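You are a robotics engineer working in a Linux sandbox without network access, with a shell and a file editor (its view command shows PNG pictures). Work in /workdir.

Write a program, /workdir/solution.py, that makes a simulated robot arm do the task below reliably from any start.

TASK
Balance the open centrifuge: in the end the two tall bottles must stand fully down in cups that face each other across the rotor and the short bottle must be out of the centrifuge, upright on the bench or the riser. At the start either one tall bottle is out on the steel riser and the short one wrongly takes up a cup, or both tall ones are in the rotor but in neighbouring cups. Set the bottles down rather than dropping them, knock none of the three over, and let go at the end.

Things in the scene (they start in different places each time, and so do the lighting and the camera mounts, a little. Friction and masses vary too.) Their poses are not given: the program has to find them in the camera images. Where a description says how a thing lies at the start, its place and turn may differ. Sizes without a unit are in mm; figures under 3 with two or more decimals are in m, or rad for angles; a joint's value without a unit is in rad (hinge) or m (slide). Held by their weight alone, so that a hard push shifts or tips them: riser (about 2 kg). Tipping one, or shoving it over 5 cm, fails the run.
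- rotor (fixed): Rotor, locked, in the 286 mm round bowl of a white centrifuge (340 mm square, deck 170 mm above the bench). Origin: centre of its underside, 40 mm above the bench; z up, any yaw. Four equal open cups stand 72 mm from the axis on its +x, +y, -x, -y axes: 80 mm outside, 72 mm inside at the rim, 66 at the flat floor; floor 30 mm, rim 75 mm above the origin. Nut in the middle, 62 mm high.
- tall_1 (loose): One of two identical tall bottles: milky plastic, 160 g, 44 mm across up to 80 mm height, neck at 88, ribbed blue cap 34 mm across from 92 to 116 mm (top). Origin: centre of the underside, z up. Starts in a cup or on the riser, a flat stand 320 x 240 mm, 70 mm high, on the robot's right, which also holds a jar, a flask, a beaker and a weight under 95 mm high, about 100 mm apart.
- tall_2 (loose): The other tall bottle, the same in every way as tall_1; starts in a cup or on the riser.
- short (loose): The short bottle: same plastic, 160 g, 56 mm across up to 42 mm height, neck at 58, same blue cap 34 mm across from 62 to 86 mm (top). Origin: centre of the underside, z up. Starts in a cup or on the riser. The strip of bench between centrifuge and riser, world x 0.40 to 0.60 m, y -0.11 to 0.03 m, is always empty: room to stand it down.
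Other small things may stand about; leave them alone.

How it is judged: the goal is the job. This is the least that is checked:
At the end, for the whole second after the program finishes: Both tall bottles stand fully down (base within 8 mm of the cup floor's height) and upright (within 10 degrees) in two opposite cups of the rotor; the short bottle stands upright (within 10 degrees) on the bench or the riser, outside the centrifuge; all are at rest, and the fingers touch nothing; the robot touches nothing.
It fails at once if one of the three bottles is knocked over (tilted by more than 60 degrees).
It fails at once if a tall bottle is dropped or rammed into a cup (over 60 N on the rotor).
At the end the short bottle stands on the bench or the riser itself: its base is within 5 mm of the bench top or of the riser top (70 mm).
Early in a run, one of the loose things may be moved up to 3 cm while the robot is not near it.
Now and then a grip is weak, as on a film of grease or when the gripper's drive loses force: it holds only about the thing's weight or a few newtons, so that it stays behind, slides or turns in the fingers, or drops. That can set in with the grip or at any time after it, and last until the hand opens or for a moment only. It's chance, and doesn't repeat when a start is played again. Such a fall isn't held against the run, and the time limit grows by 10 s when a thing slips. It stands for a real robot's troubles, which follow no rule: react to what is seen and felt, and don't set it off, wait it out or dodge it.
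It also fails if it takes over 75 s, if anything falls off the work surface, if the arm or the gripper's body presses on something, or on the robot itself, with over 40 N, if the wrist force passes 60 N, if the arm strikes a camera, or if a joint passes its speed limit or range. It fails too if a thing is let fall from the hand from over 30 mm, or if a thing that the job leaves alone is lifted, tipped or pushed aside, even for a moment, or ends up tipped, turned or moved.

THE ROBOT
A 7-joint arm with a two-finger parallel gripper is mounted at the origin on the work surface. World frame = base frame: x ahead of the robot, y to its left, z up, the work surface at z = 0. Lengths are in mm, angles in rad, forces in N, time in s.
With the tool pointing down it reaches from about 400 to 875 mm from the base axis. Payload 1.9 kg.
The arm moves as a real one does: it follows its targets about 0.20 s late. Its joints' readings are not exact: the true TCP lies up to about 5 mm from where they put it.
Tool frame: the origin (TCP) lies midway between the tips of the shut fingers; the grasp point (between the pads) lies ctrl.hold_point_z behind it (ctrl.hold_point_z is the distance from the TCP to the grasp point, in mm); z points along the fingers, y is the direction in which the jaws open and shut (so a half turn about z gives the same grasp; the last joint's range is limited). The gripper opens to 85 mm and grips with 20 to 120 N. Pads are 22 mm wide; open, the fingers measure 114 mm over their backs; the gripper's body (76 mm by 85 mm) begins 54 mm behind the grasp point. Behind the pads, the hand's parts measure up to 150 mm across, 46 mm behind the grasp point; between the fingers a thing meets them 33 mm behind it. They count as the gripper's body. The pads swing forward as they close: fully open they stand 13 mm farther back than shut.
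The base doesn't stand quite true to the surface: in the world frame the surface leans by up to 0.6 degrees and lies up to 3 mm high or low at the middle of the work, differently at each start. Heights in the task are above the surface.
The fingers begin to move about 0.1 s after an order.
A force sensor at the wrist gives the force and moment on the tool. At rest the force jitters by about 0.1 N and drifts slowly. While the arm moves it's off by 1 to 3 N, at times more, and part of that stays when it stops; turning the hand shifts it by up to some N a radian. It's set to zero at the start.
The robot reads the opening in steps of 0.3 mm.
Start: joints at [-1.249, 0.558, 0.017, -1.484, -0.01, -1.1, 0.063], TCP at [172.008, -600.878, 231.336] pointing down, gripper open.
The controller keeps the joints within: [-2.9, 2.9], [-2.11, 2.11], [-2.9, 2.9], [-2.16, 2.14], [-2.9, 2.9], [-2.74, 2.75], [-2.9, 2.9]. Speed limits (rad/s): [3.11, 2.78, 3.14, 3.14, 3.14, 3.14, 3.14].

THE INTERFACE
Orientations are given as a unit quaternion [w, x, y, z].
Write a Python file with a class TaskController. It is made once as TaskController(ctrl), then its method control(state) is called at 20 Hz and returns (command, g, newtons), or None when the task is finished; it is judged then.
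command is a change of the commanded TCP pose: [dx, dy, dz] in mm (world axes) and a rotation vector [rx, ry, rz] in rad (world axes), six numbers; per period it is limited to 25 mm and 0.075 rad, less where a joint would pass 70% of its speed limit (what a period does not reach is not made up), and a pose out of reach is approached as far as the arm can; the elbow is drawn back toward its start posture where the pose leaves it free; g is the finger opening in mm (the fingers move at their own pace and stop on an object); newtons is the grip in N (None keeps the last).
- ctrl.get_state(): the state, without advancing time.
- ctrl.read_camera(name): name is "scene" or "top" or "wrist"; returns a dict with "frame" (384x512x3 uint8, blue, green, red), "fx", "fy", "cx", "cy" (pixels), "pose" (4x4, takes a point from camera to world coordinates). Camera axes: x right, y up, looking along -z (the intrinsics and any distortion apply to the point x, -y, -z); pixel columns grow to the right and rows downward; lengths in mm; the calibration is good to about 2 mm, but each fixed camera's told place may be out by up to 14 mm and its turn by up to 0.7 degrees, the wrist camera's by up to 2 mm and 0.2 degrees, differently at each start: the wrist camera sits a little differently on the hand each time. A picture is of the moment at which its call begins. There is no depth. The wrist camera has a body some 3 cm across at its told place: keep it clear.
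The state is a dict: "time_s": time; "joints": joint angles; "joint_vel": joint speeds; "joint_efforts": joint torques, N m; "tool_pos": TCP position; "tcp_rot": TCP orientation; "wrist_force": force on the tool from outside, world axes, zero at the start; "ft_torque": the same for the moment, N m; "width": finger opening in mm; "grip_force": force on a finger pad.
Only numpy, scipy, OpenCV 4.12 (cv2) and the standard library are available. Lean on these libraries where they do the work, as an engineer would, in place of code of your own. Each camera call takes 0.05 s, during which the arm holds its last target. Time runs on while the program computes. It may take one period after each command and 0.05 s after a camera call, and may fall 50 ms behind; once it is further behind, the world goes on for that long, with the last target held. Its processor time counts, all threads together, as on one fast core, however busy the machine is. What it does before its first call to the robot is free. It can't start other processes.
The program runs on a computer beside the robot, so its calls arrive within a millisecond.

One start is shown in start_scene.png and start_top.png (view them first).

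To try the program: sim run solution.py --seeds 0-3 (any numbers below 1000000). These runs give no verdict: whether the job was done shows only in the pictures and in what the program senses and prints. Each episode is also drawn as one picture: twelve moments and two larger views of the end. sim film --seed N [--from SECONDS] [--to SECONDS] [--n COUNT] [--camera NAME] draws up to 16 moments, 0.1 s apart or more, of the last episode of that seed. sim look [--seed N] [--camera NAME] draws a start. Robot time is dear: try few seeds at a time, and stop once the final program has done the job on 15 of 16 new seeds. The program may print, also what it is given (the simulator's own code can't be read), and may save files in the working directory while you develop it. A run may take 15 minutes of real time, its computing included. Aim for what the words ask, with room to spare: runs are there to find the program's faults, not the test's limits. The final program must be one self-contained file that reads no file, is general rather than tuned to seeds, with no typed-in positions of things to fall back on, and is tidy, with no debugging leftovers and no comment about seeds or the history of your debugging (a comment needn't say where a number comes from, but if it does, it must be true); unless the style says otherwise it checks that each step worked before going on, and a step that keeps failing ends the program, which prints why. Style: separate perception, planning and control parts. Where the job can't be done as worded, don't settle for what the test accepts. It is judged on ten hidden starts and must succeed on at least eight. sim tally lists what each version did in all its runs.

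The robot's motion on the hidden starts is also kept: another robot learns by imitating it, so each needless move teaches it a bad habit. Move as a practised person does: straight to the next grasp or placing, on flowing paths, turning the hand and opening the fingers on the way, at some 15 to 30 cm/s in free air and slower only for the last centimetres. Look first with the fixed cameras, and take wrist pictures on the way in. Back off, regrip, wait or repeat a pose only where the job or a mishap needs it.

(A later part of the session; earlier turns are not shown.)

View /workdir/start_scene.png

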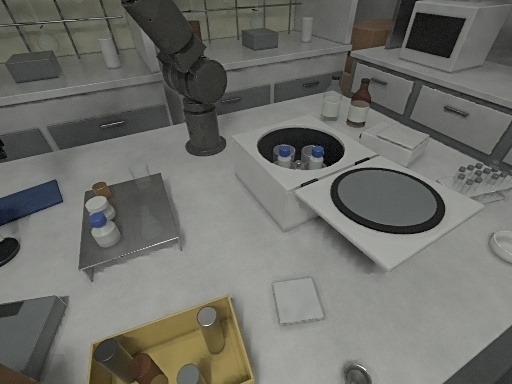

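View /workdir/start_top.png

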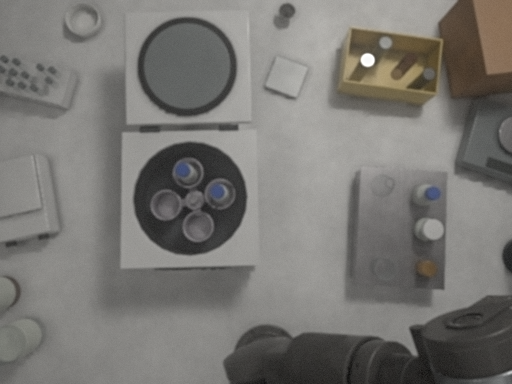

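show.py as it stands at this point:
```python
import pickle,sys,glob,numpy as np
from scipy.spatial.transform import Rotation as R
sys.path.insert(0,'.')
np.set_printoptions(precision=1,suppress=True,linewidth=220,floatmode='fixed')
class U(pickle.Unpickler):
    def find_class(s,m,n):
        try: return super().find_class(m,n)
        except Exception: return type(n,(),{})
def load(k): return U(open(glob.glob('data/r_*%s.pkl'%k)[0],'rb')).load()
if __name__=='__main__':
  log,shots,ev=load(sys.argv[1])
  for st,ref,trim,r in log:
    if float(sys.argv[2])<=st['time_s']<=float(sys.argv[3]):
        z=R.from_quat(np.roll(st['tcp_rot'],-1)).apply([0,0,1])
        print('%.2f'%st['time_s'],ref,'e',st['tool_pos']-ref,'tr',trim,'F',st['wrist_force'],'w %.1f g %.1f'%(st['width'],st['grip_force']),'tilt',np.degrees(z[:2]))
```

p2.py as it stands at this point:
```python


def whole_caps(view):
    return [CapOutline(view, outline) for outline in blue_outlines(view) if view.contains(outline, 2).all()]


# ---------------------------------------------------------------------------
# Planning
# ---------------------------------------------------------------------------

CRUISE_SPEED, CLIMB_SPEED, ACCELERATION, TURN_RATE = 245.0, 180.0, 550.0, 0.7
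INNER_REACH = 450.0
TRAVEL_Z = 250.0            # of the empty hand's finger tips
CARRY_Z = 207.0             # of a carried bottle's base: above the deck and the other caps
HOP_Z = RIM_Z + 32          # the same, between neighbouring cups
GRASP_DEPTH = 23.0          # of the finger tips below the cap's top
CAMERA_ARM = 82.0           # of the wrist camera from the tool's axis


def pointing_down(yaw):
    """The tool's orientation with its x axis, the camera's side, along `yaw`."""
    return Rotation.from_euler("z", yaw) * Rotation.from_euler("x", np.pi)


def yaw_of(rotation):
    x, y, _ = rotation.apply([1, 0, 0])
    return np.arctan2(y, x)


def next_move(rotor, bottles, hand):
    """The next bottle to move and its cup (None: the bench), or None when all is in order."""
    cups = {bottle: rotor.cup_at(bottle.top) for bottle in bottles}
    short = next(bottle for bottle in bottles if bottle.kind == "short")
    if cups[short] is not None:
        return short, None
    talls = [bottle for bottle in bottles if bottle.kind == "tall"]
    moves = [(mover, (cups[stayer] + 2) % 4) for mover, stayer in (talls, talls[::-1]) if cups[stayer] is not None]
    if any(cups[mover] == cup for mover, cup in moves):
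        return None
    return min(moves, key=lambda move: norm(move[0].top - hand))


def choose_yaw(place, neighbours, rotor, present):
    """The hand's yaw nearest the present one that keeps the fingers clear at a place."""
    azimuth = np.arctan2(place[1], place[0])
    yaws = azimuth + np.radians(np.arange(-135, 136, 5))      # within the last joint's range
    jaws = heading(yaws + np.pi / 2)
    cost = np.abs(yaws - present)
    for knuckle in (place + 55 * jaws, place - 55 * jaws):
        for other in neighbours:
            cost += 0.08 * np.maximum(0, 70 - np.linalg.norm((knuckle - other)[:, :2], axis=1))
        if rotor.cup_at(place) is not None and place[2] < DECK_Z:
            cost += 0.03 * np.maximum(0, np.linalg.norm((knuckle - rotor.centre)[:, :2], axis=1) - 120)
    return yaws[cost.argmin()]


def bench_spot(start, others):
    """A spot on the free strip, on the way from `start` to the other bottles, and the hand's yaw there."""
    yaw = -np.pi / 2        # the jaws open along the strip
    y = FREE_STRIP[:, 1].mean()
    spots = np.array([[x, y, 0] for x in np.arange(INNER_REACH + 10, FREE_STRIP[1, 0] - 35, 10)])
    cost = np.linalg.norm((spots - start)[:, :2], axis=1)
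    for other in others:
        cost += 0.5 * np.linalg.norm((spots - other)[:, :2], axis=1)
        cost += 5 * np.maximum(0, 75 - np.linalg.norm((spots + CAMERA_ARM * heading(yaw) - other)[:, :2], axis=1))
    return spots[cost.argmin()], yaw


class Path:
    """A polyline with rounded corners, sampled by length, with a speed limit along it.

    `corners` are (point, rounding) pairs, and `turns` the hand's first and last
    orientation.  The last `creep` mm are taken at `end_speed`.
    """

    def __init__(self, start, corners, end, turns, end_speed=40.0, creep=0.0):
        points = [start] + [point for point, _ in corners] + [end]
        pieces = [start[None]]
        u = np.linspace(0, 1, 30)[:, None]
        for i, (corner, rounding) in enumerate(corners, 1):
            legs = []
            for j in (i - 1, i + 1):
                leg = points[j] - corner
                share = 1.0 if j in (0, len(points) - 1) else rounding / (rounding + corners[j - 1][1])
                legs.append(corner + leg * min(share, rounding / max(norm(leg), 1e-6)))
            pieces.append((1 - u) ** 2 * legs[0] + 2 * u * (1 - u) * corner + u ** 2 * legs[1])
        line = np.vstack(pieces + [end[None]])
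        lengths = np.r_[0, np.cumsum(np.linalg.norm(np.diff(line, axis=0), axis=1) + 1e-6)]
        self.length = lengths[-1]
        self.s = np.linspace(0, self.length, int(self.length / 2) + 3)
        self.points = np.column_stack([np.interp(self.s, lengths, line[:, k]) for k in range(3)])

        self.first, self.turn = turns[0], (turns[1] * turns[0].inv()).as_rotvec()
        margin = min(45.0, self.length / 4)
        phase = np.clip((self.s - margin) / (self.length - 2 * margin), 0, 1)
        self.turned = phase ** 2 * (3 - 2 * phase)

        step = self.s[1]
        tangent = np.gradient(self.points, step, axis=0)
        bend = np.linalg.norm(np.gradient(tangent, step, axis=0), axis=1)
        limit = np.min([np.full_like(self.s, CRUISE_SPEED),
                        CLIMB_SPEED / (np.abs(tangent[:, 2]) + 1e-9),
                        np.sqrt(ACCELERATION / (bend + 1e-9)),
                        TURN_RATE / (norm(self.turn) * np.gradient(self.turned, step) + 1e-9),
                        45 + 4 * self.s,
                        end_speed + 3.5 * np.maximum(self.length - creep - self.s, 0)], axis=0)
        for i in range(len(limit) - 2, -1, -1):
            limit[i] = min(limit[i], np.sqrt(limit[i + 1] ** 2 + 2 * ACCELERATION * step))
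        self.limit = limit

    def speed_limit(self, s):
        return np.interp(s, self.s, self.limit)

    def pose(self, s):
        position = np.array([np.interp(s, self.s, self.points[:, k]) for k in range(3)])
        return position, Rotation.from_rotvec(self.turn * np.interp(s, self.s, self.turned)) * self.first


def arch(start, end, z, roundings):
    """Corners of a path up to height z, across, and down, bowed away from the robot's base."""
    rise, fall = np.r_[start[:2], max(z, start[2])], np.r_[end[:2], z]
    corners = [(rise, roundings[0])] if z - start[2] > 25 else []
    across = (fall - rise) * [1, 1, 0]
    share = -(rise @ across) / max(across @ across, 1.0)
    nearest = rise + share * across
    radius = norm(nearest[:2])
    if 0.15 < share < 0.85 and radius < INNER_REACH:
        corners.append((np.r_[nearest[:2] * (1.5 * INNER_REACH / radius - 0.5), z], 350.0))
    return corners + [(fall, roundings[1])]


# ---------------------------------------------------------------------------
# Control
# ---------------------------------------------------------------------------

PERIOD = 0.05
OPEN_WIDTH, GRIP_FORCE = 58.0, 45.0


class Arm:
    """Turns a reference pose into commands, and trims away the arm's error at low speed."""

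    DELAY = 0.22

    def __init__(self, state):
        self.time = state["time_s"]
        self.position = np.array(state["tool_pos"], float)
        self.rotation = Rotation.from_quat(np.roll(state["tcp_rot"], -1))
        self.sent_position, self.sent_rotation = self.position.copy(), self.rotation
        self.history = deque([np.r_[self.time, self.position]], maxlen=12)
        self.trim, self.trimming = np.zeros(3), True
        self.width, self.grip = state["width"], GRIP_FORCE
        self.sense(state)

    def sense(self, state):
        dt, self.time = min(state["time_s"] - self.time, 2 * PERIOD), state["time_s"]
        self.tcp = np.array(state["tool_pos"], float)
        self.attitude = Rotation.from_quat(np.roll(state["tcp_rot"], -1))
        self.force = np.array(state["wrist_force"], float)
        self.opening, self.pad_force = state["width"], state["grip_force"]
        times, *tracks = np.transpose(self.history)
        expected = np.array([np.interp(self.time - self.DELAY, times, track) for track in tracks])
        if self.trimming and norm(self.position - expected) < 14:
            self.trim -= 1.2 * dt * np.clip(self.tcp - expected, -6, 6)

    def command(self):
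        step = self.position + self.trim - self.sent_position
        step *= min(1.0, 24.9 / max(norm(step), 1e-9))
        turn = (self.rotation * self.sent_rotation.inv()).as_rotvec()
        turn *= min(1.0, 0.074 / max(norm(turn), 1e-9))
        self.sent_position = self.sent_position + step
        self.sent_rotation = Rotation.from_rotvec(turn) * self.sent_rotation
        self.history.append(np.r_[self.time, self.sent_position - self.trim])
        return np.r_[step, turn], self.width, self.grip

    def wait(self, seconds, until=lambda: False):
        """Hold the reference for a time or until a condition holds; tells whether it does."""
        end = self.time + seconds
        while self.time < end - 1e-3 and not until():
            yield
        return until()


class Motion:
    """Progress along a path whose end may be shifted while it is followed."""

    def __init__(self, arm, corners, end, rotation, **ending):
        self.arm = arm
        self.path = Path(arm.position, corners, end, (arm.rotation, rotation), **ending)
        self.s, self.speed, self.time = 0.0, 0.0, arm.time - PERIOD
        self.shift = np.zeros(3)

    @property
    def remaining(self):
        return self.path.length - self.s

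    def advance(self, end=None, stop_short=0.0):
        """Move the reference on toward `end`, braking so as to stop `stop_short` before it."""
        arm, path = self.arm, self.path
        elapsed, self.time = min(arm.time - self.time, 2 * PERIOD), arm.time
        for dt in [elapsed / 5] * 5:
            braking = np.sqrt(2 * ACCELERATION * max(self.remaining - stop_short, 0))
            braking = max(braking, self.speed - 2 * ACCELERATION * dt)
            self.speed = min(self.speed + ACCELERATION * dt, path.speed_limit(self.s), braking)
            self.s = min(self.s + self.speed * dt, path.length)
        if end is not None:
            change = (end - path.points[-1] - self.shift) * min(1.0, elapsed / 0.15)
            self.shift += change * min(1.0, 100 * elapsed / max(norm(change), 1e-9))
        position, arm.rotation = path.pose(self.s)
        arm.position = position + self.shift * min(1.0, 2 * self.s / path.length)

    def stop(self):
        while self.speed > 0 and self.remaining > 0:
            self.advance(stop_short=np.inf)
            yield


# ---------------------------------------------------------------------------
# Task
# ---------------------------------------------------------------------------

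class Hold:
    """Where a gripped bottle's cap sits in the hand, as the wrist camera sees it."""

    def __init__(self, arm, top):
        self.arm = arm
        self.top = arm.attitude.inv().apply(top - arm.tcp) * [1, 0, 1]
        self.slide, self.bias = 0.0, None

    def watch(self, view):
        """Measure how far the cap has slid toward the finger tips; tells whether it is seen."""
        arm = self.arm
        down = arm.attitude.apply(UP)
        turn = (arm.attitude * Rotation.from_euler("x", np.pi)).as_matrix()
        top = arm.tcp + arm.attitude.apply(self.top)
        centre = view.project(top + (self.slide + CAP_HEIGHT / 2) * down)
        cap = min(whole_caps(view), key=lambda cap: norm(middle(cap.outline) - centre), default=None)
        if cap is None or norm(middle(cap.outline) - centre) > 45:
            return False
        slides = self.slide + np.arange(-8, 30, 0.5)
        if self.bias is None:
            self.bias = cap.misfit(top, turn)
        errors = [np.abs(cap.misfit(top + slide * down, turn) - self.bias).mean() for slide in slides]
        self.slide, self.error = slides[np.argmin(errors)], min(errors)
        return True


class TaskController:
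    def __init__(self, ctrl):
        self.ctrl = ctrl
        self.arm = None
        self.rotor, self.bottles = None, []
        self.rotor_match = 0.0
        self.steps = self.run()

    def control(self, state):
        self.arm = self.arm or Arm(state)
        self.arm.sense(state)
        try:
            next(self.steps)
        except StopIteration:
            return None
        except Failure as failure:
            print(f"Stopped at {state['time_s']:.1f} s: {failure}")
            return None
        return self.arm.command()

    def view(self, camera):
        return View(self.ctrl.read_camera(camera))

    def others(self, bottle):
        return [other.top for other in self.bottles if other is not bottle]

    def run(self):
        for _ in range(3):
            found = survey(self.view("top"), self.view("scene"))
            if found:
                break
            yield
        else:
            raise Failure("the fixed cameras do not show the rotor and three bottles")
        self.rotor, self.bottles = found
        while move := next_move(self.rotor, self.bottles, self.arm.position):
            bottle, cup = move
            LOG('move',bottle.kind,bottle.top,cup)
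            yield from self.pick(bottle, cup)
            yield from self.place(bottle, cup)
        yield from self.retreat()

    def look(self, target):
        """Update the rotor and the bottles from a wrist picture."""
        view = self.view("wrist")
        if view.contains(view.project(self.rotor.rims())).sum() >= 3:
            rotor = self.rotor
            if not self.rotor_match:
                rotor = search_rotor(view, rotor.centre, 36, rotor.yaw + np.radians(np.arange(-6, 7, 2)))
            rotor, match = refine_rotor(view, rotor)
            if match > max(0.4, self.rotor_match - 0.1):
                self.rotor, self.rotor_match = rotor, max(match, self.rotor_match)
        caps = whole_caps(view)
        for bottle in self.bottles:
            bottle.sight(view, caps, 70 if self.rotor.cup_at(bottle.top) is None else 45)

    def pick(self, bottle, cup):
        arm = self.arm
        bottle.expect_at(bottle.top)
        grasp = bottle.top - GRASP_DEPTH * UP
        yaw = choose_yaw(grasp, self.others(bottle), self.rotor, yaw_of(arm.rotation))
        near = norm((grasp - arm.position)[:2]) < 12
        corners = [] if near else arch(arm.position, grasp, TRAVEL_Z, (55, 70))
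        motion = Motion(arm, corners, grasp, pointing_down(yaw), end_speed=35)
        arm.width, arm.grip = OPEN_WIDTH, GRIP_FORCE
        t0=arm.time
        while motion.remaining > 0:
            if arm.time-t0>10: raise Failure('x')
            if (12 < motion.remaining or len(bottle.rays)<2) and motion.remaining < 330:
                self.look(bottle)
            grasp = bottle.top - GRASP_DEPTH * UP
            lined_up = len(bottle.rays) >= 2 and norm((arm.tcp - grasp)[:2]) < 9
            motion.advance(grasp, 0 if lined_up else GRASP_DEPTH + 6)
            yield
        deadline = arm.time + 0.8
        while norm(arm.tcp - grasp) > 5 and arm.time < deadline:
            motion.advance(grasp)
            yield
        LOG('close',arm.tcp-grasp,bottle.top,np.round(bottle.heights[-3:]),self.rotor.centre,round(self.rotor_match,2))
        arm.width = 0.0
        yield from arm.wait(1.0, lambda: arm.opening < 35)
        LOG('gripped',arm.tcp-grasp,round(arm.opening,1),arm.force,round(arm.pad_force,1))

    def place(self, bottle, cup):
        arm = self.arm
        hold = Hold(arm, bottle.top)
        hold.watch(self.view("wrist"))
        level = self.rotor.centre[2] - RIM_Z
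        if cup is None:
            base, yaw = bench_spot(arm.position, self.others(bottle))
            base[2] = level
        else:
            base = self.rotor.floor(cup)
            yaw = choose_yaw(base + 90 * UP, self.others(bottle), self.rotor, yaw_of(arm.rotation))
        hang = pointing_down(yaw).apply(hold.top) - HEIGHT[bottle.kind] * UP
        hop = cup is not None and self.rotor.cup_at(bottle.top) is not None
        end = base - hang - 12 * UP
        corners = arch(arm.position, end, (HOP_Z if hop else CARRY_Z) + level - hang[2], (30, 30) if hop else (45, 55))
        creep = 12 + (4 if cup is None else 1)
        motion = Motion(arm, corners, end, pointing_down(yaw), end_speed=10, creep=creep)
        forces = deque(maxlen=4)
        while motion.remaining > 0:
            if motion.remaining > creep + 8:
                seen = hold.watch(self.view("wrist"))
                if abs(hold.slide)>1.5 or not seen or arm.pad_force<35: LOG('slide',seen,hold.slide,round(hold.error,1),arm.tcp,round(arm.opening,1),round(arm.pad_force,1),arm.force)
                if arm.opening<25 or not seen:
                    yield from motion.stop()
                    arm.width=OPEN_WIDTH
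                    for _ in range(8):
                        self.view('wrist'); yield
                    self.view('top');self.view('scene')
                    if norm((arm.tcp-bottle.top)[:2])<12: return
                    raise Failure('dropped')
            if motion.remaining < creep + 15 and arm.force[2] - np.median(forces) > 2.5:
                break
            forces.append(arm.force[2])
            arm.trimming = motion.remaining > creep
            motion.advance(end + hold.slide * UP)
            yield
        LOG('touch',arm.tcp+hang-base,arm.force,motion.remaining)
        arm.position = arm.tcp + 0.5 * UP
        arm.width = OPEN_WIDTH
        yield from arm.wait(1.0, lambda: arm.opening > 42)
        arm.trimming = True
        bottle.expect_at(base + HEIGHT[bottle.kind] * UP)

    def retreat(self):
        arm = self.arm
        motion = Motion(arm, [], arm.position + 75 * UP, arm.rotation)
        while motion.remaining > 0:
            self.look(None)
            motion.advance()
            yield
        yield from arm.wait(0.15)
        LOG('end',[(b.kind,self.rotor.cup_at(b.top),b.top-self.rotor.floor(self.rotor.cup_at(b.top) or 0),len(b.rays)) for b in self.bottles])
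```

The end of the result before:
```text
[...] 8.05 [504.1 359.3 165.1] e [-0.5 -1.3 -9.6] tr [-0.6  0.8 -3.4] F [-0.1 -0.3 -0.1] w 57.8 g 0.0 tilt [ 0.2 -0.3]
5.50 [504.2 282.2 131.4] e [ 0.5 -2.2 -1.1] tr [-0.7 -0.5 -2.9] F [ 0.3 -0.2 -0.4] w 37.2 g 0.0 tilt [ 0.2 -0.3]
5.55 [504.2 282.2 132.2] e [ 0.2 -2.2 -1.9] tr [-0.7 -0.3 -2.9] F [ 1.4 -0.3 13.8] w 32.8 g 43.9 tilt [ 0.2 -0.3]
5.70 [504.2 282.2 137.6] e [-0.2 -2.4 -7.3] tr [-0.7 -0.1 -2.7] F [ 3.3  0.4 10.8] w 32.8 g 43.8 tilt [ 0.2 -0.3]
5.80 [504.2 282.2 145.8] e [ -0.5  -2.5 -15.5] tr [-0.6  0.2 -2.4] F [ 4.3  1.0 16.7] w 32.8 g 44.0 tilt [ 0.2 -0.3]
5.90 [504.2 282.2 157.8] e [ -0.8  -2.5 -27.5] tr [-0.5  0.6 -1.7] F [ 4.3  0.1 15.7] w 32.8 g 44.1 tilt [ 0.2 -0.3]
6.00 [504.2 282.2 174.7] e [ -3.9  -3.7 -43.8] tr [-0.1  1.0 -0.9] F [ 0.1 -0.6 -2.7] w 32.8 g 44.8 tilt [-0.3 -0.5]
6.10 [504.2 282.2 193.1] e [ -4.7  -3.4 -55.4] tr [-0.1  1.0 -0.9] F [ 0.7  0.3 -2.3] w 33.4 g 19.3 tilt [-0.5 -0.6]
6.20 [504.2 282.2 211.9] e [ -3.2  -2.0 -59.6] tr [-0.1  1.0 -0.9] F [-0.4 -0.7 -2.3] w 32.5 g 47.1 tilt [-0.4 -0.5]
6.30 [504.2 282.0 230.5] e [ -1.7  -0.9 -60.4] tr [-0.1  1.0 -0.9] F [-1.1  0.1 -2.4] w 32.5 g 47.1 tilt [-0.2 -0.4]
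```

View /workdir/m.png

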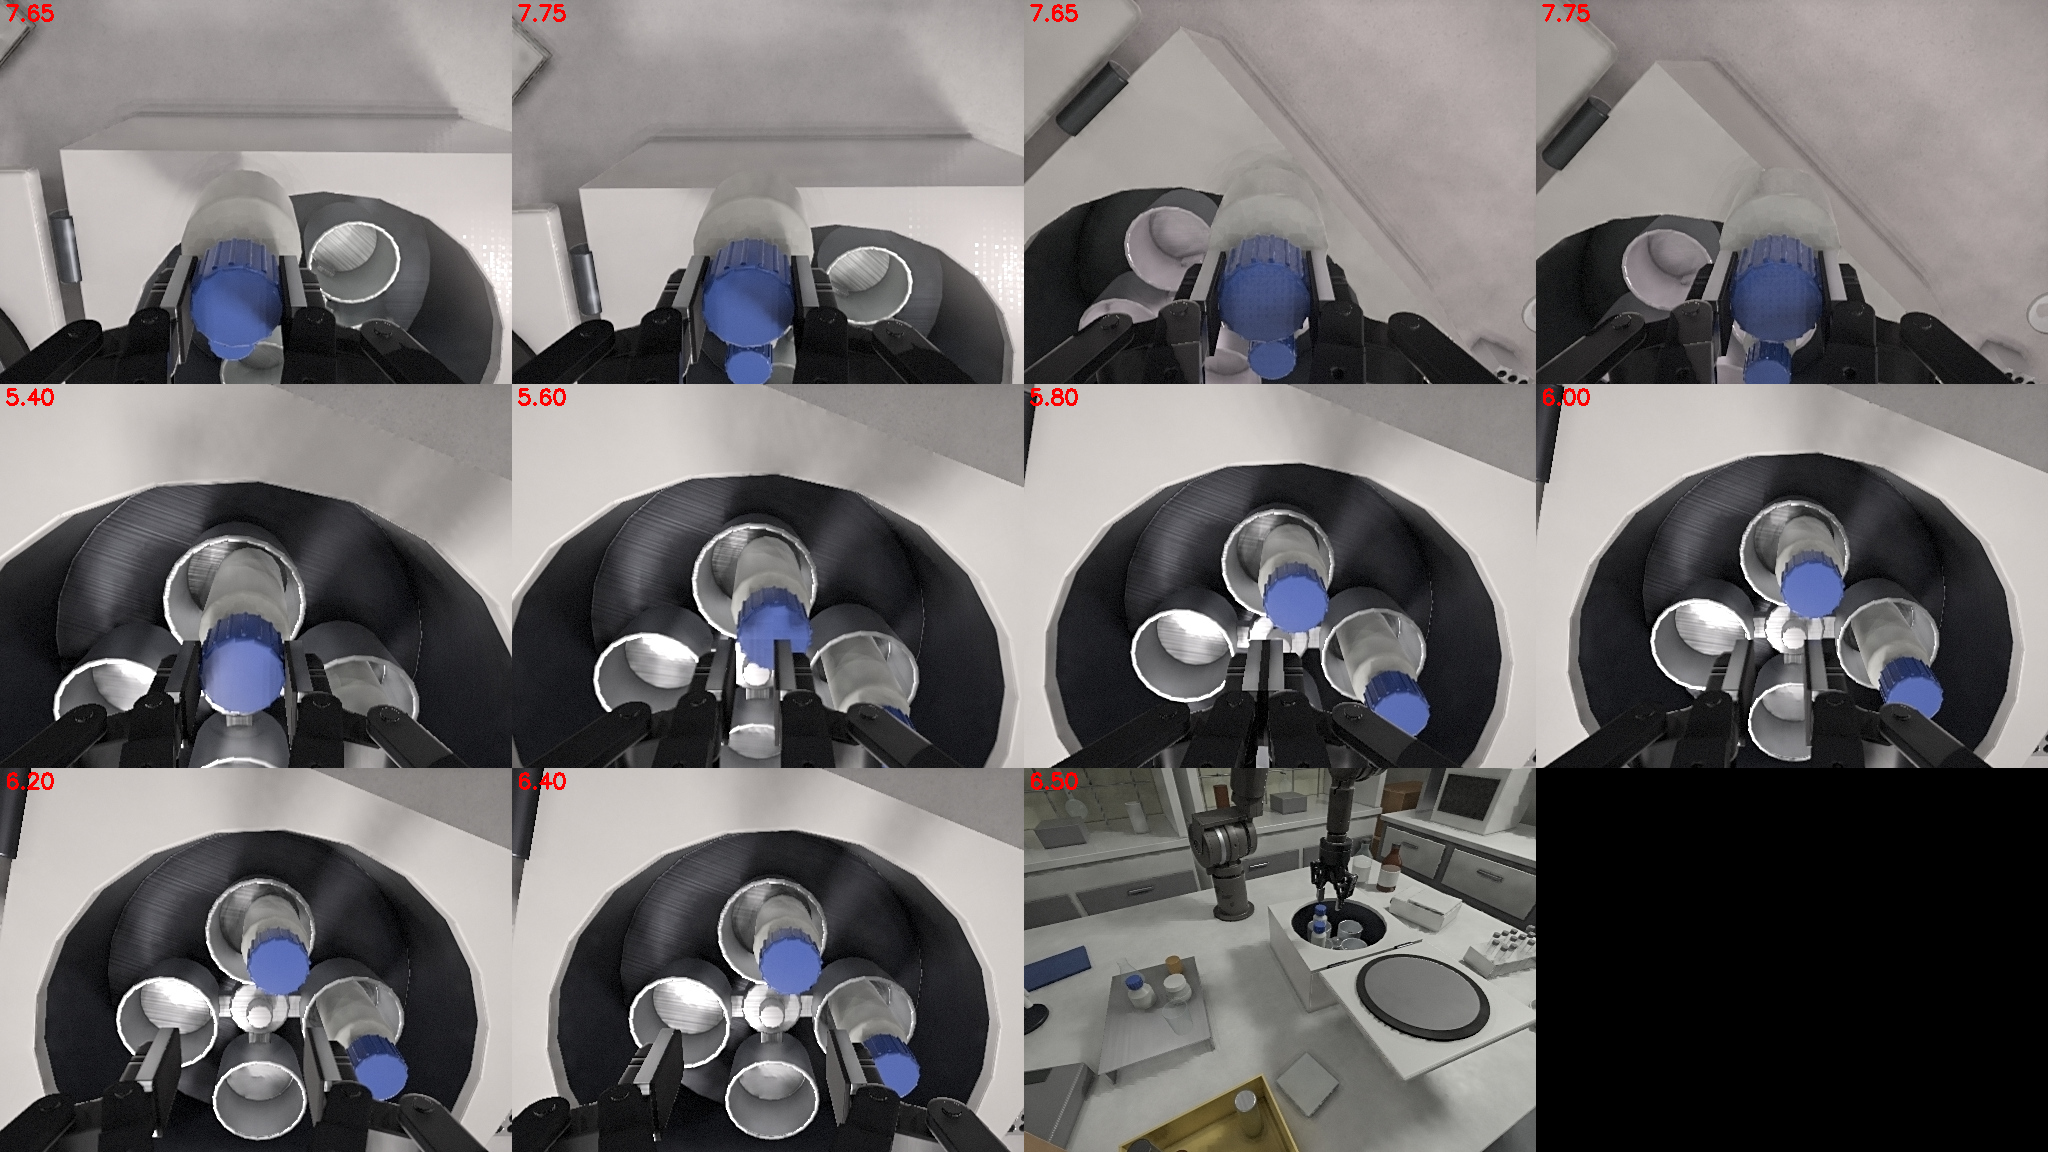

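```bash
cd /workdir; cat > reg2.py <<'E'
from show import *
from scipy import signal
from scipy.optimize import least_squares
runs=[]
for f in sorted(glob.glob('data/r_*.pkl')):
    log=U(open(f,'rb')).load()[0][:-1]
    t=np.array([l[0]['time_s'] for l in log]);p=np.array([l[0]['tool_pos'] for l in log]);q=p[0]+np.cumsum([l[3][0][:3] for l in log],0)
    runs.append((t,np.r_[t[1:]-.05,t[-1]],q,p))
def model(t,tc,q,x,o):
    T=np.arange(0,t[-1]+.1,0.005);Q=q[np.maximum(np.searchsorted(tc,T+1e-6,'right')-1,0)]
    den=[x[1],1] if o==1 else [1/x[1]**2,2*x[2]/x[1],1]
    b,a=signal.bilinear([1],den,200);Y=signal.lfilter(b,a,Q-Q[0],axis=0)+Q[0]
    return np.c_[[np.interp(t-x[0],T,Y[:,a]) for a in range(3)]].T
for o,x0 in((1,[.15,.08]),(2,[.05,10,.8])):
  for ax in ([0,1],[2]):
    r=least_squares(lambda x:np.concatenate([((model(t,tc,q,x[1:],o)-p)[:,ax]+x[0]*(ax==[2])).ravel() for t,tc,q,p in runs]),[1]+x0,loss='soft_l1')
    print(o,ax,r.x.round(3).tolist(),r.fun.std(),np.abs(r.fun).max())
E
python3 reg2.py
```

```text
1 [0, 1] [1.0, 0.142, 0.083] 1.8208962709002912 7.11177869297012
1 [2] [1.482, 0.152, 0.073] 1.3809908120696057 6.518772022097447
2 [0, 1] [1.0, 0.134, 34.443, 1.574] 1.8200708348450882 7.15639892028463
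2 [2] [1.486, 0.141, 22.198, 0.994] 1.3663470133040958 6.499769357022346
```

```bash
cd /workdir; python3 - <<'E'
s=open('p2.py').read()
a=s.index('def next_move('); b=s.index('def choose_yaw(')
s=s[:a]+'''def next_move(rotor, bottles, hand):
    """The nearest bottle that can go where it belongs, and its cup (None: the bench).

    Gives None when all three are in place.
    """
    cups = {bottle: rotor.cup_at(bottle.top) for bottle in bottles}
    free = [cup for cup in range(4) if cup not in cups.values()]
    moves = [(bottle, None) for bottle in bottles
             if bottle.kind == "short" and bottle.top[2] > HEIGHT["short"] + 30
             and norm((bottle.top - rotor.centre)[:2]) < DECK_REACH
             and (cups[bottle] is not None or bottle.top[2] > HEIGHT["short"] + RISER_Z + 30)]
    talls = [bottle for bottle in bottles if bottle.kind == "tall"]
    for mover, stayer in (talls, talls[::-1]):
        if cups[stayer] is not None and (cups[stayer] + 2) % 4 in free:
            moves.append((mover, (cups[stayer] + 2) % 4))
    return min(moves, key=lambda move: norm(move[0].top - hand), default=None)


'''+s[b:]
s=s.replace("CAMERA_ARM =","DECK_REACH = 240.0          # from the rotor's axis to the deck's corners\nCAMERA_ARM =")
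s=s.replace("        cost += 0.5 * np.linalg.norm((spots - other)[:, :2], axis=1)\n","")
s=s.replace("A spot on the free strip, on the way from `start` to the other bottles, and the hand's yaw there.","The spot on the free strip nearest `start` where the camera clears the other bottles, and the yaw there.")
s=s.replace("end_speed + 3.5 *","end_speed + 3.0 *")
a=s.index('class Arm:'); b=s.index('    def wait(')
s=s[:a]+'''class Arm:
    """Turns a reference pose into commands, and trims away the arm's error at low speed."""

    DELAY, LAG = 0.145, 0.08        # the arm's response: a dead time, then a first-order lag

    def __init__(self, state):
        self.time = state["time_s"]
        self.position = np.array(state["tool_pos"], float)
        self.rotation = Rotation.from_quat(np.roll(state["tcp_rot"], -1))
        self.sent_position, self.sent_rotation = self.position.copy(), self.rotation
        self.history = deque([(self.time, self.position.copy())], maxlen=12)
        self.expected = self.position.copy()
        self.trim, self.trimming = np.zeros(3), True
        self.width, self.grip = state["width"], GRIP_FORCE
        self.sense(state)

    def sense(self, state):
        dt, self.time = state["time_s"] - self.time, state["time_s"]
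        self.tcp = np.array(state["tool_pos"], float)
        self.attitude = Rotation.from_quat(np.roll(state["tcp_rot"], -1))
        self.force = np.array(state["wrist_force"], float)
        self.opening, self.pad_force = state["width"], state["grip_force"]
        for moment in self.time - self.DELAY - dt * np.array([0.9, 0.7, 0.5, 0.3, 0.1]):
            target = next((p for t, p in reversed(self.history) if t <= moment), self.history[0][1])
            self.expected += (target - self.expected) * (1 - np.exp(-0.2 * dt / self.LAG))
        if self.trimming and norm(self.position - self.expected) < 14:
            self.trim -= min(dt, PERIOD) * np.clip(self.tcp - self.expected, -6, 6)

    def command(self):
        step = self.position + self.trim - self.sent_position
        step *= min(1.0, 24.9 / max(norm(step), 1e-9))
        turn = (self.rotation * self.sent_rotation.inv()).as_rotvec()
        turn *= min(1.0, 0.074 / max(norm(turn), 1e-9))
        self.sent_position = self.sent_position + step
        self.sent_rotation = Rotation.from_rotvec(turn) * self.sent_rotation
        self.history.append((self.time, self.sent_position - self.trim))
        return np.r_[step, turn], self.width, self.grip

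'''+s[b:]
s=s.replace("OPEN_WIDTH, GRIP_FORCE = 58.0, 45.0","OPEN_WIDTH, GRIP_FORCE, FIRM_GRIP = 58.0, 40.0, 120.0")
a=s.index('class Hold:')
s=s[:a]+'''class Hold:
    """Where a gripped bottle sits in the hand, as the wrist camera sees it."""

    SLIDES = np.arange(-10, 40, 0.5)

    def __init__(self, arm, bottle):
        self.arm, self.height = arm, HEIGHT[bottle.kind]
        self.top = arm.attitude.inv().apply(bottle.top - arm.tcp) * [1, 0, 1]
        self.slide, self.first = 0.0, None

    def hang(self, rotation):
        """From the TCP to the bottle's base."""
        return rotation.apply(self.top + (self.height + self.slide) * UP)

    def watch(self, view, outlines):
        """Measure the slide by the cap's lower edge, which always shows against the bottle."""
        arm = self.arm
        centre = view.project(arm.tcp + arm.attitude.apply(self.top + (self.slide + CAP_HEIGHT / 2) * UP))
        for outline in outlines:
            if cv2.pointPolygonTest(outline, tuple(centre), False) > 0:
                edge = self.top + [CAP_RADIUS, 0, CAP_HEIGHT] + self.SLIDES[:, None] * UP
                rows = view.project(arm.tcp + arm.attitude.apply(edge))[:, 1]
                slide = self.SLIDES[np.abs(rows - outline[:, 1].min()).argmin()]
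                self.first = slide if self.first is None else self.first
                self.slide = slide - self.first


class Mishap(Exception):
    """A bottle is not where it should be, and has to be found again."""

    def __init__(self, bottle, reason):
        super().__init__(reason)
        self.bottle = bottle


class TaskController:
    def __init__(self, ctrl):
        self.ctrl = ctrl
        self.arm = None
        self.rotor, self.bottles = None, []
        self.rotor_match = 0.0
        self.steps = self.run()

    def control(self, state):
        self.arm = self.arm or Arm(state)
        self.arm.sense(state)
        try:
            next(self.steps)
        except StopIteration:
            return None
        except Failure as failure:
            print(f"Stopped at {state['time_s']:.1f} s: {failure}")
            return None
        return self.arm.command()

    def view(self, camera):
        self.arm.sense(self.ctrl.get_state())
        return View(self.ctrl.read_camera(camera))

    def others(self, bottle):
        return [other.top for other in self.bottles if other is not bottle]

    def run(self):
        for _ in range(3):
            found = survey(self.view("top"), self.view("scene"))
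            if found:
                break
            yield
        else:
            raise Failure("the fixed cameras do not show the rotor and three bottles")
        self.rotor, self.bottles = found
        while move := next_move(self.rotor, self.bottles, self.arm.position):
            bottle, cup = move
            LOG('move',bottle.kind,bottle.top,cup)
            try:
                yield from self.pick(bottle)
                yield from self.carry(bottle, cup)
            except Mishap as mishap:
                LOG('MISHAP',mishap,self.arm.tcp)
                yield from self.find_again(mishap.bottle)
        yield from self.retreat()

    def look(self, hold=None, held=None):
        """Update the rotor, the standing bottles and the held one from a wrist picture."""
        view = self.view("wrist")
        outlines = blue_outlines(view)
        if hold:
            hold.watch(view, outlines)
        if view.contains(view.project(self.rotor.rims())).sum() >= 3:
            rotor = self.rotor
            if not self.rotor_match:
                rotor = search_rotor(view, rotor.centre, 36, rotor.yaw + np.radians(np.arange(-6, 7, 2)))
            rotor, match = refine_rotor(view, rotor)
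            if match > max(0.4, self.rotor_match - 0.1):
                self.rotor, self.rotor_match = rotor, max(match, self.rotor_match)
        caps = whole_caps(view, outlines)
        for bottle in self.bottles:
            if bottle is not held:
                bottle.sight(view, caps, 70 if self.rotor.cup_at(bottle.top) is None else 45)
        self.arm.sense(self.ctrl.get_state())
        return view, caps

    def pick(self, bottle):
        arm = self.arm
        bottle.expect_at(bottle.top)
        grasp = bottle.top - GRASP_DEPTH * UP
        yaw = choose_yaw(grasp, self.others(bottle), self.rotor, yaw_of(arm.rotation))
        near = norm((grasp - arm.position)[:2]) < 20
        corners = [] if near else arch(arm.position, grasp, TRAVEL_Z, (55, 70))
        motion = Motion(arm, corners, grasp, pointing_down(yaw), end_speed=35)
        arm.width, arm.grip = OPEN_WIDTH, GRIP_FORCE
        t0=arm.time
        while motion.remaining > 0:
            if arm.time-t0>10: raise Failure('x')
            if (12 < motion.remaining or len(bottle.rays)<2) and motion.remaining < 330:
                self.look()
            grasp = bottle.top - GRASP_DEPTH * UP
            lined_up = len(bottle.rays) >= 2 and norm((arm.tcp - grasp)[:2]) < 9
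            motion.advance(grasp, 0 if lined_up else GRASP_DEPTH + 6)
            yield
        deadline = arm.time + 0.8
        while norm(arm.tcp - grasp) > 6 and arm.time < deadline:
            motion.advance(grasp)
            yield
        arm.width = 0.0
        yield from arm.wait(1.0, lambda: arm.opening < 35)
        LOG('gripped',arm.tcp-grasp,round(arm.opening,1),arm.force,round(arm.pad_force,1),bottle.top,np.round(bottle.heights[-3:]),round(self.rotor_match,2))

    def feel(self, bottle, hold):
        """Squeeze harder while the grip is weak; tells whether it is."""
        arm = self.arm
        if arm.opening < 26:
            arm.width = OPEN_WIDTH
            raise Mishap(bottle, "it slipped out of the fingers")
        weak = arm.pad_force < 0.6 * GRIP_FORCE or hold.slide > 3
        if weak: LOG('weak',hold.slide,arm.tcp,round(arm.opening,1),round(arm.pad_force,1),arm.force)
        if weak:
            arm.grip = FIRM_GRIP
        return weak

    def carry(self, bottle, cup):
        arm = self.arm
        hold = Hold(arm, bottle)
        source = arm.tcp + hold.hang(arm.attitude)
        level = self.rotor.centre[2] - RIM_Z
        if cup is None:
            spot, yaw = bench_spot(arm.position, self.others(bottle))
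            spot[2] = level
        else:
            spot = self.rotor.floor(cup)
            yaw = choose_yaw(spot + 90 * UP, self.others(bottle), self.rotor, yaw_of(arm.rotation))
        rotation = pointing_down(yaw)
        hop = cup is not None and self.rotor.cup_at(bottle.top) is not None
        hang = hold.hang(rotation)
        end = spot - hang - OVERTRAVEL * UP
        corners = arch(arm.position, end, (HOP_Z if hop else CARRY_Z) + level - hang[2], (30, 30) if hop else (45, 55))
        creep = OVERTRAVEL + (4 if cup is None else 2)
        motion = Motion(arm, corners, end, rotation, end_speed=10, creep=creep)
        rim=True
        while motion.remaining > creep + 8:
            self.look(hold, bottle)
            if self.feel(bottle, hold) and norm((arm.position - source)[:2]) < 6 and motion.s < motion.remaining:
                yield from motion.stop()
                yield from self.put_back(bottle, hold, source)
                return
            if cup is not None:
                spot = self.rotor.floor(cup)
            if rim and motion.s>motion.remaining and arm.tcp[2]+hang[2]<spot[2]+55: rim=False; LOG('rim',arm.tcp+hang-spot,round(self.rotor_match,2))
            motion.advance(spot - hold.hang(rotation) - OVERTRAVEL * UP)
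            yield
        yield from self.set_down(bottle, hold, motion, spot)

    def put_back(self, bottle, hold, spot):
        """Lower a slipping bottle to where it stood and let go, for a new grip."""
        arm = self.arm
        LOG('PUT BACK')
        deadline = arm.time + 0.5
        while norm(arm.position - arm.tcp) > 4 and arm.time < deadline:
            self.look(hold, bottle)
            self.feel(bottle, hold)
            yield
        if (arm.tcp + hold.hang(arm.attitude) - spot)[2] < 3:
            yield from self.release(bottle, spot)
            return
        end = spot - hold.hang(arm.rotation) - OVERTRAVEL * UP
        motion = Motion(arm, [], end, arm.rotation, end_speed=10, creep=OVERTRAVEL + 3)
        while motion.remaining > OVERTRAVEL + 11:
            self.look(hold, bottle)
            self.feel(bottle, hold)
            motion.advance(spot - hold.hang(arm.rotation) - OVERTRAVEL * UP)
            yield
        yield from self.set_down(bottle, hold, motion, spot)

    def set_down(self, bottle, hold, motion, spot):
        """Creep down the last millimetres until the support is felt, and let go."""
        arm = self.arm
        arm.trimming = False
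        forces = deque([arm.force[2]], maxlen=5)
        while motion.remaining > 0 and arm.force[2] - np.median(forces) < 2.5:
            forces.append(arm.force[2])
            self.feel(bottle, hold)
            motion.advance(spot - hold.hang(arm.rotation) - OVERTRAVEL * UP)
            yield
        LOG('touch',arm.tcp+hold.hang(arm.attitude)-spot,arm.force,round(motion.remaining,1),hold.slide)
        arm.position = arm.position + (arm.tcp - arm.expected + 0.5 * UP) * UP + (arm.expected - arm.position) * UP
        yield from self.release(bottle, spot)

    def release(self, bottle, spot):
        arm = self.arm
        arm.width = OPEN_WIDTH
        yield from arm.wait(1.0, lambda: arm.opening > 40)
        arm.trimming = True
        bottle.expect_at(spot + HEIGHT[bottle.kind] * UP)

    def find_again(self, bottle):
        arm = self.arm
        arm.trimming = True
        for _ in range(8):
            view, caps = self.look(None, bottle)
            yield
        self.view('top');self.view('scene')
        for cap in caps:
            top, error = cap.fit(bottle.top[2], True)
            LOG('cap',top,error)
            if error<0.9 and norm(top-bottle.top)<20:
                return
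        raise Failure('lost')

    def retreat(self):
        arm = self.arm
        motion = Motion(arm, [], arm.position + 75 * UP, arm.rotation)
        while motion.remaining > 0:
            self.look()
            motion.advance()
            yield
        yield from arm.wait(0.15)
        LOG('end',[(b.kind,self.rotor.cup_at(b.top),b.top-self.rotor.floor(self.rotor.cup_at(b.top)) if b.kind=='tall' else b.top,len(b.rays)) for b in self.bottles])
'''
s=s.replace("def whole_caps(view):\n    return [CapOutline(view, outline) for outline in blue_outlines(view)","def whole_caps(view, outlines):\n    return [CapOutline(view, outline) for outline in outlines")
s=s.replace("CAMERA_ARM =","OVERTRAVEL = 12.0           # how far below its expected height a support is felt for\nCAMERA_ARM =")
open('p2.py','w').write(s)
E
rm data/r_*; cat p1.py p2.py wrap.py > dev.py; sim run dev.py --seeds 1-8 | grep -v drawn
```

```text
seed 1: ran (18.45 s, 0.1 s of it while the program computed)
  peaks (forces smoothed over 0.04 s; joint_speed as a share of its limit): {'wrist_N': 32.92, 'joint_speed': 0.16}
  printed:
    0.00 move tall [ 650.9 -172.   186. ] 1
    4.25 gripped [-0.3 -1.8  1.1] 32.8 [0.1 0.6 1.8] 39.5 [ 660.7 -191.8  183.3] [181. 181. 181.] 0.0
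    7.95 rim [-2.4  6.  53.8] 0.74
    8.90 touch [ 0.1 -1.9  1.3] [-0.8 -1.1  9.9] 11.7 0.5
    9.10 move short [508.1 253.1 154.2] None
    11.55 gripped [ 1.1 -0.5  1.1] 32.8 [ 0.6  0.4 13.1] 38.9 [507.8 252.5 155.8] [150. 152. 153.] 0.78
    14.85 rim [-1.7 -4.5 46.2] 0.78
    15.80 touch [-0.2  1.9  3. ] [-0.1  1.   2.9] 13.2 0.0
    17.05 end [('tall', 3, array([  1. ,   1.6, 118.9]), 25), ('short', None, array([512.1, -37.1,  83.9]), 9), ('tall', 1, array([ -0.5,  -1.4, 117.3]), 13)]
    cpu max 0.022 file 1799219634566476526
seed 2: ran (9.75 s)
  peaks (forces smoothed over 0.04 s; joint_speed as a share of its limit): {'wrist_N': 22.67, 'joint_speed': 0.19}
  printed:
    0.00 move tall [523.1 125.9 186. ] 0
    4.80 gripped [-0.  -1.5  1. ] 32.8 [ 0.6 -0.4 17.1] 39.3 [508.1 120.1 187.2] [184. 183. 183.] 0.72
    6.40 rim [ 3.   2.9 48.1] 0.73
    7.20 touch [ 1.6 -1.3  4.1] [ 0.4 -1.2 12.5] 12.8 0.0
    8.45 end [('tall', 0, array([  0.8,   1.9, 115.4]), 9), ('tall', 2, array([  0.7,  -0.6, 116. ]), 4), ('short', None, array([ 467.1, -389.8,  156. ]), 0)]
    cpu max 0.022 file 1799219625606666697
seed 3: ran (10.6 s)
  peaks (forces smoothed over 0.04 s; joint_speed as a share of its limit): {'wrist_N': 20.21, 'joint_speed': 0.15}
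  printed:
    0.00 move tall [529.1 256.9 186. ] 1
    5.35 gripped [-0.2 -1.4  0.6] 32.8 [ 0.5  0.1 14.5] 39.6 [526.5 260.4 184.3] [183. 183. 183.] 0.68
    6.95 rim [ 1.4  5.7 46.4] 0.7
    8.05 touch [-0.1 -0.1 -0. ] [-1.9  1.  14.1] 9.8 0.5
    9.30 end [('tall', 3, array([  1.2,   1.7, 116.2]), 4), ('tall', 1, array([ -1.3,   1.8, 114.7]), 9), ('short', None, array([ 582.2, -200.2,  156. ]), 0)]
    cpu max 0.022 file 1799219611828717582
seed 4: ran (19.69 s, 0.09 s of it while the program computed)
  peaks (forces smoothed over 0.04 s; joint_speed as a share of its limit): {'wrist_N': 18.22, 'joint_speed': 0.26}
  printed:
    0.00 move tall [ 631.  -225.8  186. ] 0
    4.05 gripped [-0.4 -1.6  1.1] 32.8 [-0.9  1.6  5.6] 40.0 [ 641.2 -229.9  185.2] [184. 184. 184.] 0.0
    8.55 rim [ 0.5  4.6 44.6] 0.84
    9.70 touch [-0.1  0.1 -1. ] [-0.6  1.3 10.4] 9.0 1.0
    9.90 move short [620.3 344.9 157.1] None
    12.50 gripped [ 0.4 -0.6  0.9] 32.8 [-0.2 -1.3 11.1] 39.9 [619.9 344.6 157.7] [144. 145. 146.] 0.84
    16.20 rim [-1.6 -3.4 42. ] 0.84
    17.05 touch [-0.3  2.8  3.7] [-0.4  2.6  8.9] 13.7 2.0
    18.30 end [('short', None, array([560.5, -35.4,  83.9]), 9), ('tall', 2, array([  1.8,  -0.7, 117.6]), 15), ('tall', 0, array([  0.8,   0.5, 117.1]), 15)]
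    cpu max 0.027 file 1799219636502808411
seed 5: ran (18.55 s, 0.1 s of it while the program computed)
  peaks (forces smoothed over 0.04 s; joint_speed as a share of its limit): {'wrist_N': 25.83, 'joint_speed': 0.19}
  printed:
    0.00 move tall [ 434.5 -180.3  186. ] 0
    3.50 gripped [-0.4 -1.7  1.4] 32.8 [ 0.4 -0.1 17.7] 39.6 [ 434.9 -184.3  181.2] [176. 177. 177.] 0.0
    7.60 rim [ 2.   4.8 41.7] 0.79
    8.60 touch [ 0.4 -0.7  0.3] [0.6 0.9 9.7] 10.2 1.0
    8.80 move short [503.2 281.6 156.1] None
    11.25 gripped [0.4 0.6 1. ] 32.8 [ 0.1  0.8 13.2] 39.6 [503.9 281.5 157.2] [149. 151. 150.] 0.81
    14.65 rim [-0.9 -4.3 43.7] 0.81
    15.90 touch [ 0.2  0.6 -0.1] [-1.9  2.2 22.4] 10.0 0.0
    17.15 end [('short', None, array([500.3, -38.8,  82.1]), 9), ('tall', 2, array([  0.2,  -3.1, 115.8]), 11), ('tall', 0, array([  0.2,   1.4, 115.9]), 12)]
    cpu max 0.023 file 1799219655072040612
seed 6: ran (23.02 s, 0.12 s of it while the program computed)
  peaks (forces smoothed over 0.04 s; joint_speed as a share of its limit): {'wrist_N': 25.1, 'joint_speed': 0.16}
  printed:
    0.00 move tall [ 543.  -213.3  186. ] 3
    3.70 gripped [-0.2 -1.9  1.3] 32.8 [-0.8  1.7  9. ] 39.7 [ 540.6 -209.1  185.8] [182. 182. 184.] 0.0
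    7.20 rim [ 2.6  7.  42. ] 0.56
    8.50 touch [-0.2 -0.7 -2.8] [-0.2  2.4 20.2] 7.2 1.0
    8.70 move short [505.2 329.  156. ] None
    11.20 gripped [ 1.  -0.9  0.9] 32.8 [ 1.4  0.8 13. ] 39.6 [509.9 327.4 159.2] [151. 149. 152.] 0.88
    11.40 weak -1.0 [509.8 326.4 136.9] 33.4 16.9 [1.2 0.8 0.1]
    11.50 PUT BACK
    11.50 weak -1.0 [506.4 324.8 136.9] 33.4 11.1 [ 0.2  0.4 -0.7]
    12.70 touch [-0.1  0.8  0.7] [-0.4 -2.3  4.5] 9.6 2.0
    12.90 move short [510.3 327.1 159.2] None
    13.45 gripped [0.1 0.1 1.6] 32.8 [-2.4 -0.2 10.9] 38.9 [511.2 327.4 158.9] [157. 157.] 0.88
    13.65 weak -1.0 [511.2 327.7 137.7] 33.1 19.6 [-0.6 -0.1 -2.3]
    13.75 PUT BACK
    13.75 weak 0.0 [511.3 327.8 139.2] 33.4 14.8 [-0.1 -0.2 -1.4]
    13.85 weak 2.0 [511.2 327.6 142.5] 33.4 12.8 [-0.6 -0.3 -1. ]
    13.95 weak 2.0 [511.2 327.6 144.3] 33.4 11.7 [-0.7 -0.1 -1.1]
    14.00 weak 2.0 [511.4 327.7 145.9] 33.4 10.8 [-0.9  0.2 -1.4]
    14.05 weak 2.0 [511.4 327.6 147. ] 33.4 10.1 [-0.5 -0.2 -0.9]
    14.10 weak 2.0 [511.4 327.7 147.6] 33.1 13.8 [-0.7  0.  -1.1]
    14.15 weak 2.0 [511.4 327.6 147.6] 33.1 14.6 [-0.   0.5 -0.6]
    14.20 weak 2.0 [511.3 327.5 147.7] 33.1 14.8 [-0.3  0.3 -1.2]
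    14.25 weak 2.0 [511.2 327.5 147.7] 33.1 14.8 [-0.3  0.1 -1.3]
    14.30 weak 2.0 [511.1 327.4 147.8] 33.1 14.8 [-0.3  0.3 -1.4]
    14.35 weak 2.0 [511.1 327.4 147.8] 33.1 14.8 [-0.9 -0.3 -1.1]
    14.40 weak 2.0 [511.6 327.7 147.8] 33.1 15.0 [-1.2 -0.4  0.6]
    14.45 touch [0.9 0.4 7.9] [-1.5 -0.2  1.7] 13.3 2.0
    14.65 move short [511.3 327.4 158.9] None
    15.55 gripped [1.3 0.4 1.7] 32.8 [-0.5 -0.6 10.4] 38.8 [511.9 327.6 158.7] [158. 158.] 0.88
    19.15 rim [-2.3 -5.4 44.3] 0.88
    20.35 touch [-0.8  0.3  0. ] [-2.8  1.3 11.7] 10.5 0.0
    21.60 end [('short', None, array([508.8, -38.9,  86.4]), 9), ('tall', 1, array([ -1.5,   1.1, 112.4]), 1), ('tall', 3, array([ -0.2,  -1.2, 117.8]), 27)]
    cpu max 0.022 file 1799219679360062805
seed 7: ran (18.75 s, 0.1 s of it while the program computed)
  peaks (forces smoothed over 0.04 s; joint_speed as a share of its limit): {'wrist_N': 24.21, 'joint_speed': 0.17}
  printed:
    0.00 move tall [ 415.3 -418.1  186. ] 3
    2.85 gripped [-0.6 -1.5  1.4] 32.8 [-0.1  2.   7.9] 39.9 [ 411.2 -416.4  182.9] [181. 181. 182.] 0.0
    7.45 rim [ 2.4  5.2 54.3] 0.56
    8.50 touch [ 0.3 -0.9  0.9] [-1.1  0.1  8.7] 10.7 0.0
    8.70 move short [500.4 320.1 156. ] None
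    11.10 gripped [ 0.5 -0.1  1.1] 32.8 [-1.7  0.3 10.4] 39.7 [502.  319.2 157.6] [155. 157. 158.] 0.83
    14.60 rim [-0.1 -4.8 54.5] 0.83
    16.10 touch [ 0.3  0.4 -2.1] [-2.9  0.7 10.2] 8.2 -1.5
    17.35 end [('tall', 1, array([  0.1,   2.2, 112.9]), 2), ('short', None, array([501.2, -40.3,  85.9]), 9), ('tall', 3, array([  1. ,   0.3, 115.8]), 25)]
    cpu max 0.021 file 1799219674667885468
seed 8: ran (17.79 s, 0.09 s of it while the program computed)
  peaks (forces smoothed over 0.04 s; joint_speed as a share of its limit): {'wrist_N': 34.24, 'joint_speed': 0.17}
  printed:
    0.00 move tall [ 409.7 -267.4  186. ] 1
    3.30 gripped [-0.6 -1.   0.6] 32.8 [-1.4  0.7 13.1] 39.6 [ 407.2 -257.   185. ] [179. 180. 180.] 0.0
    7.30 rim [ 3.   7.2 42.2] 0.76
    8.15 touch [ 0.3 -1.9  1.6] [ 1.1 -1.4 15. ] 11.8 0.0
    8.35 move short [557.7 273.7 156.5] None
    10.80 gripped [ 0.9 -0.2  1.1] 32.8 [ 0.1 -0.  11. ] 39.1 [558.4 274.4 155.4] [147. 149. 151.] 0.81
    14.10 rim [-1.1 -2.1 54. ] 0.81
    15.15 touch [0.  1.7 2.9] [-1.1  2.9 12.1] 12.8 -0.5
    16.40 end [('tall', 3, array([ -2.8,  -0.2, 118.7]), 19), ('short', None, array([561.4, -36.4,  82.8]), 9), ('tall', 1, array([ -0.6,  -0.4, 115.1]), 13)]
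    cpu max 0.021 file 1799219701617031964
8 run
```

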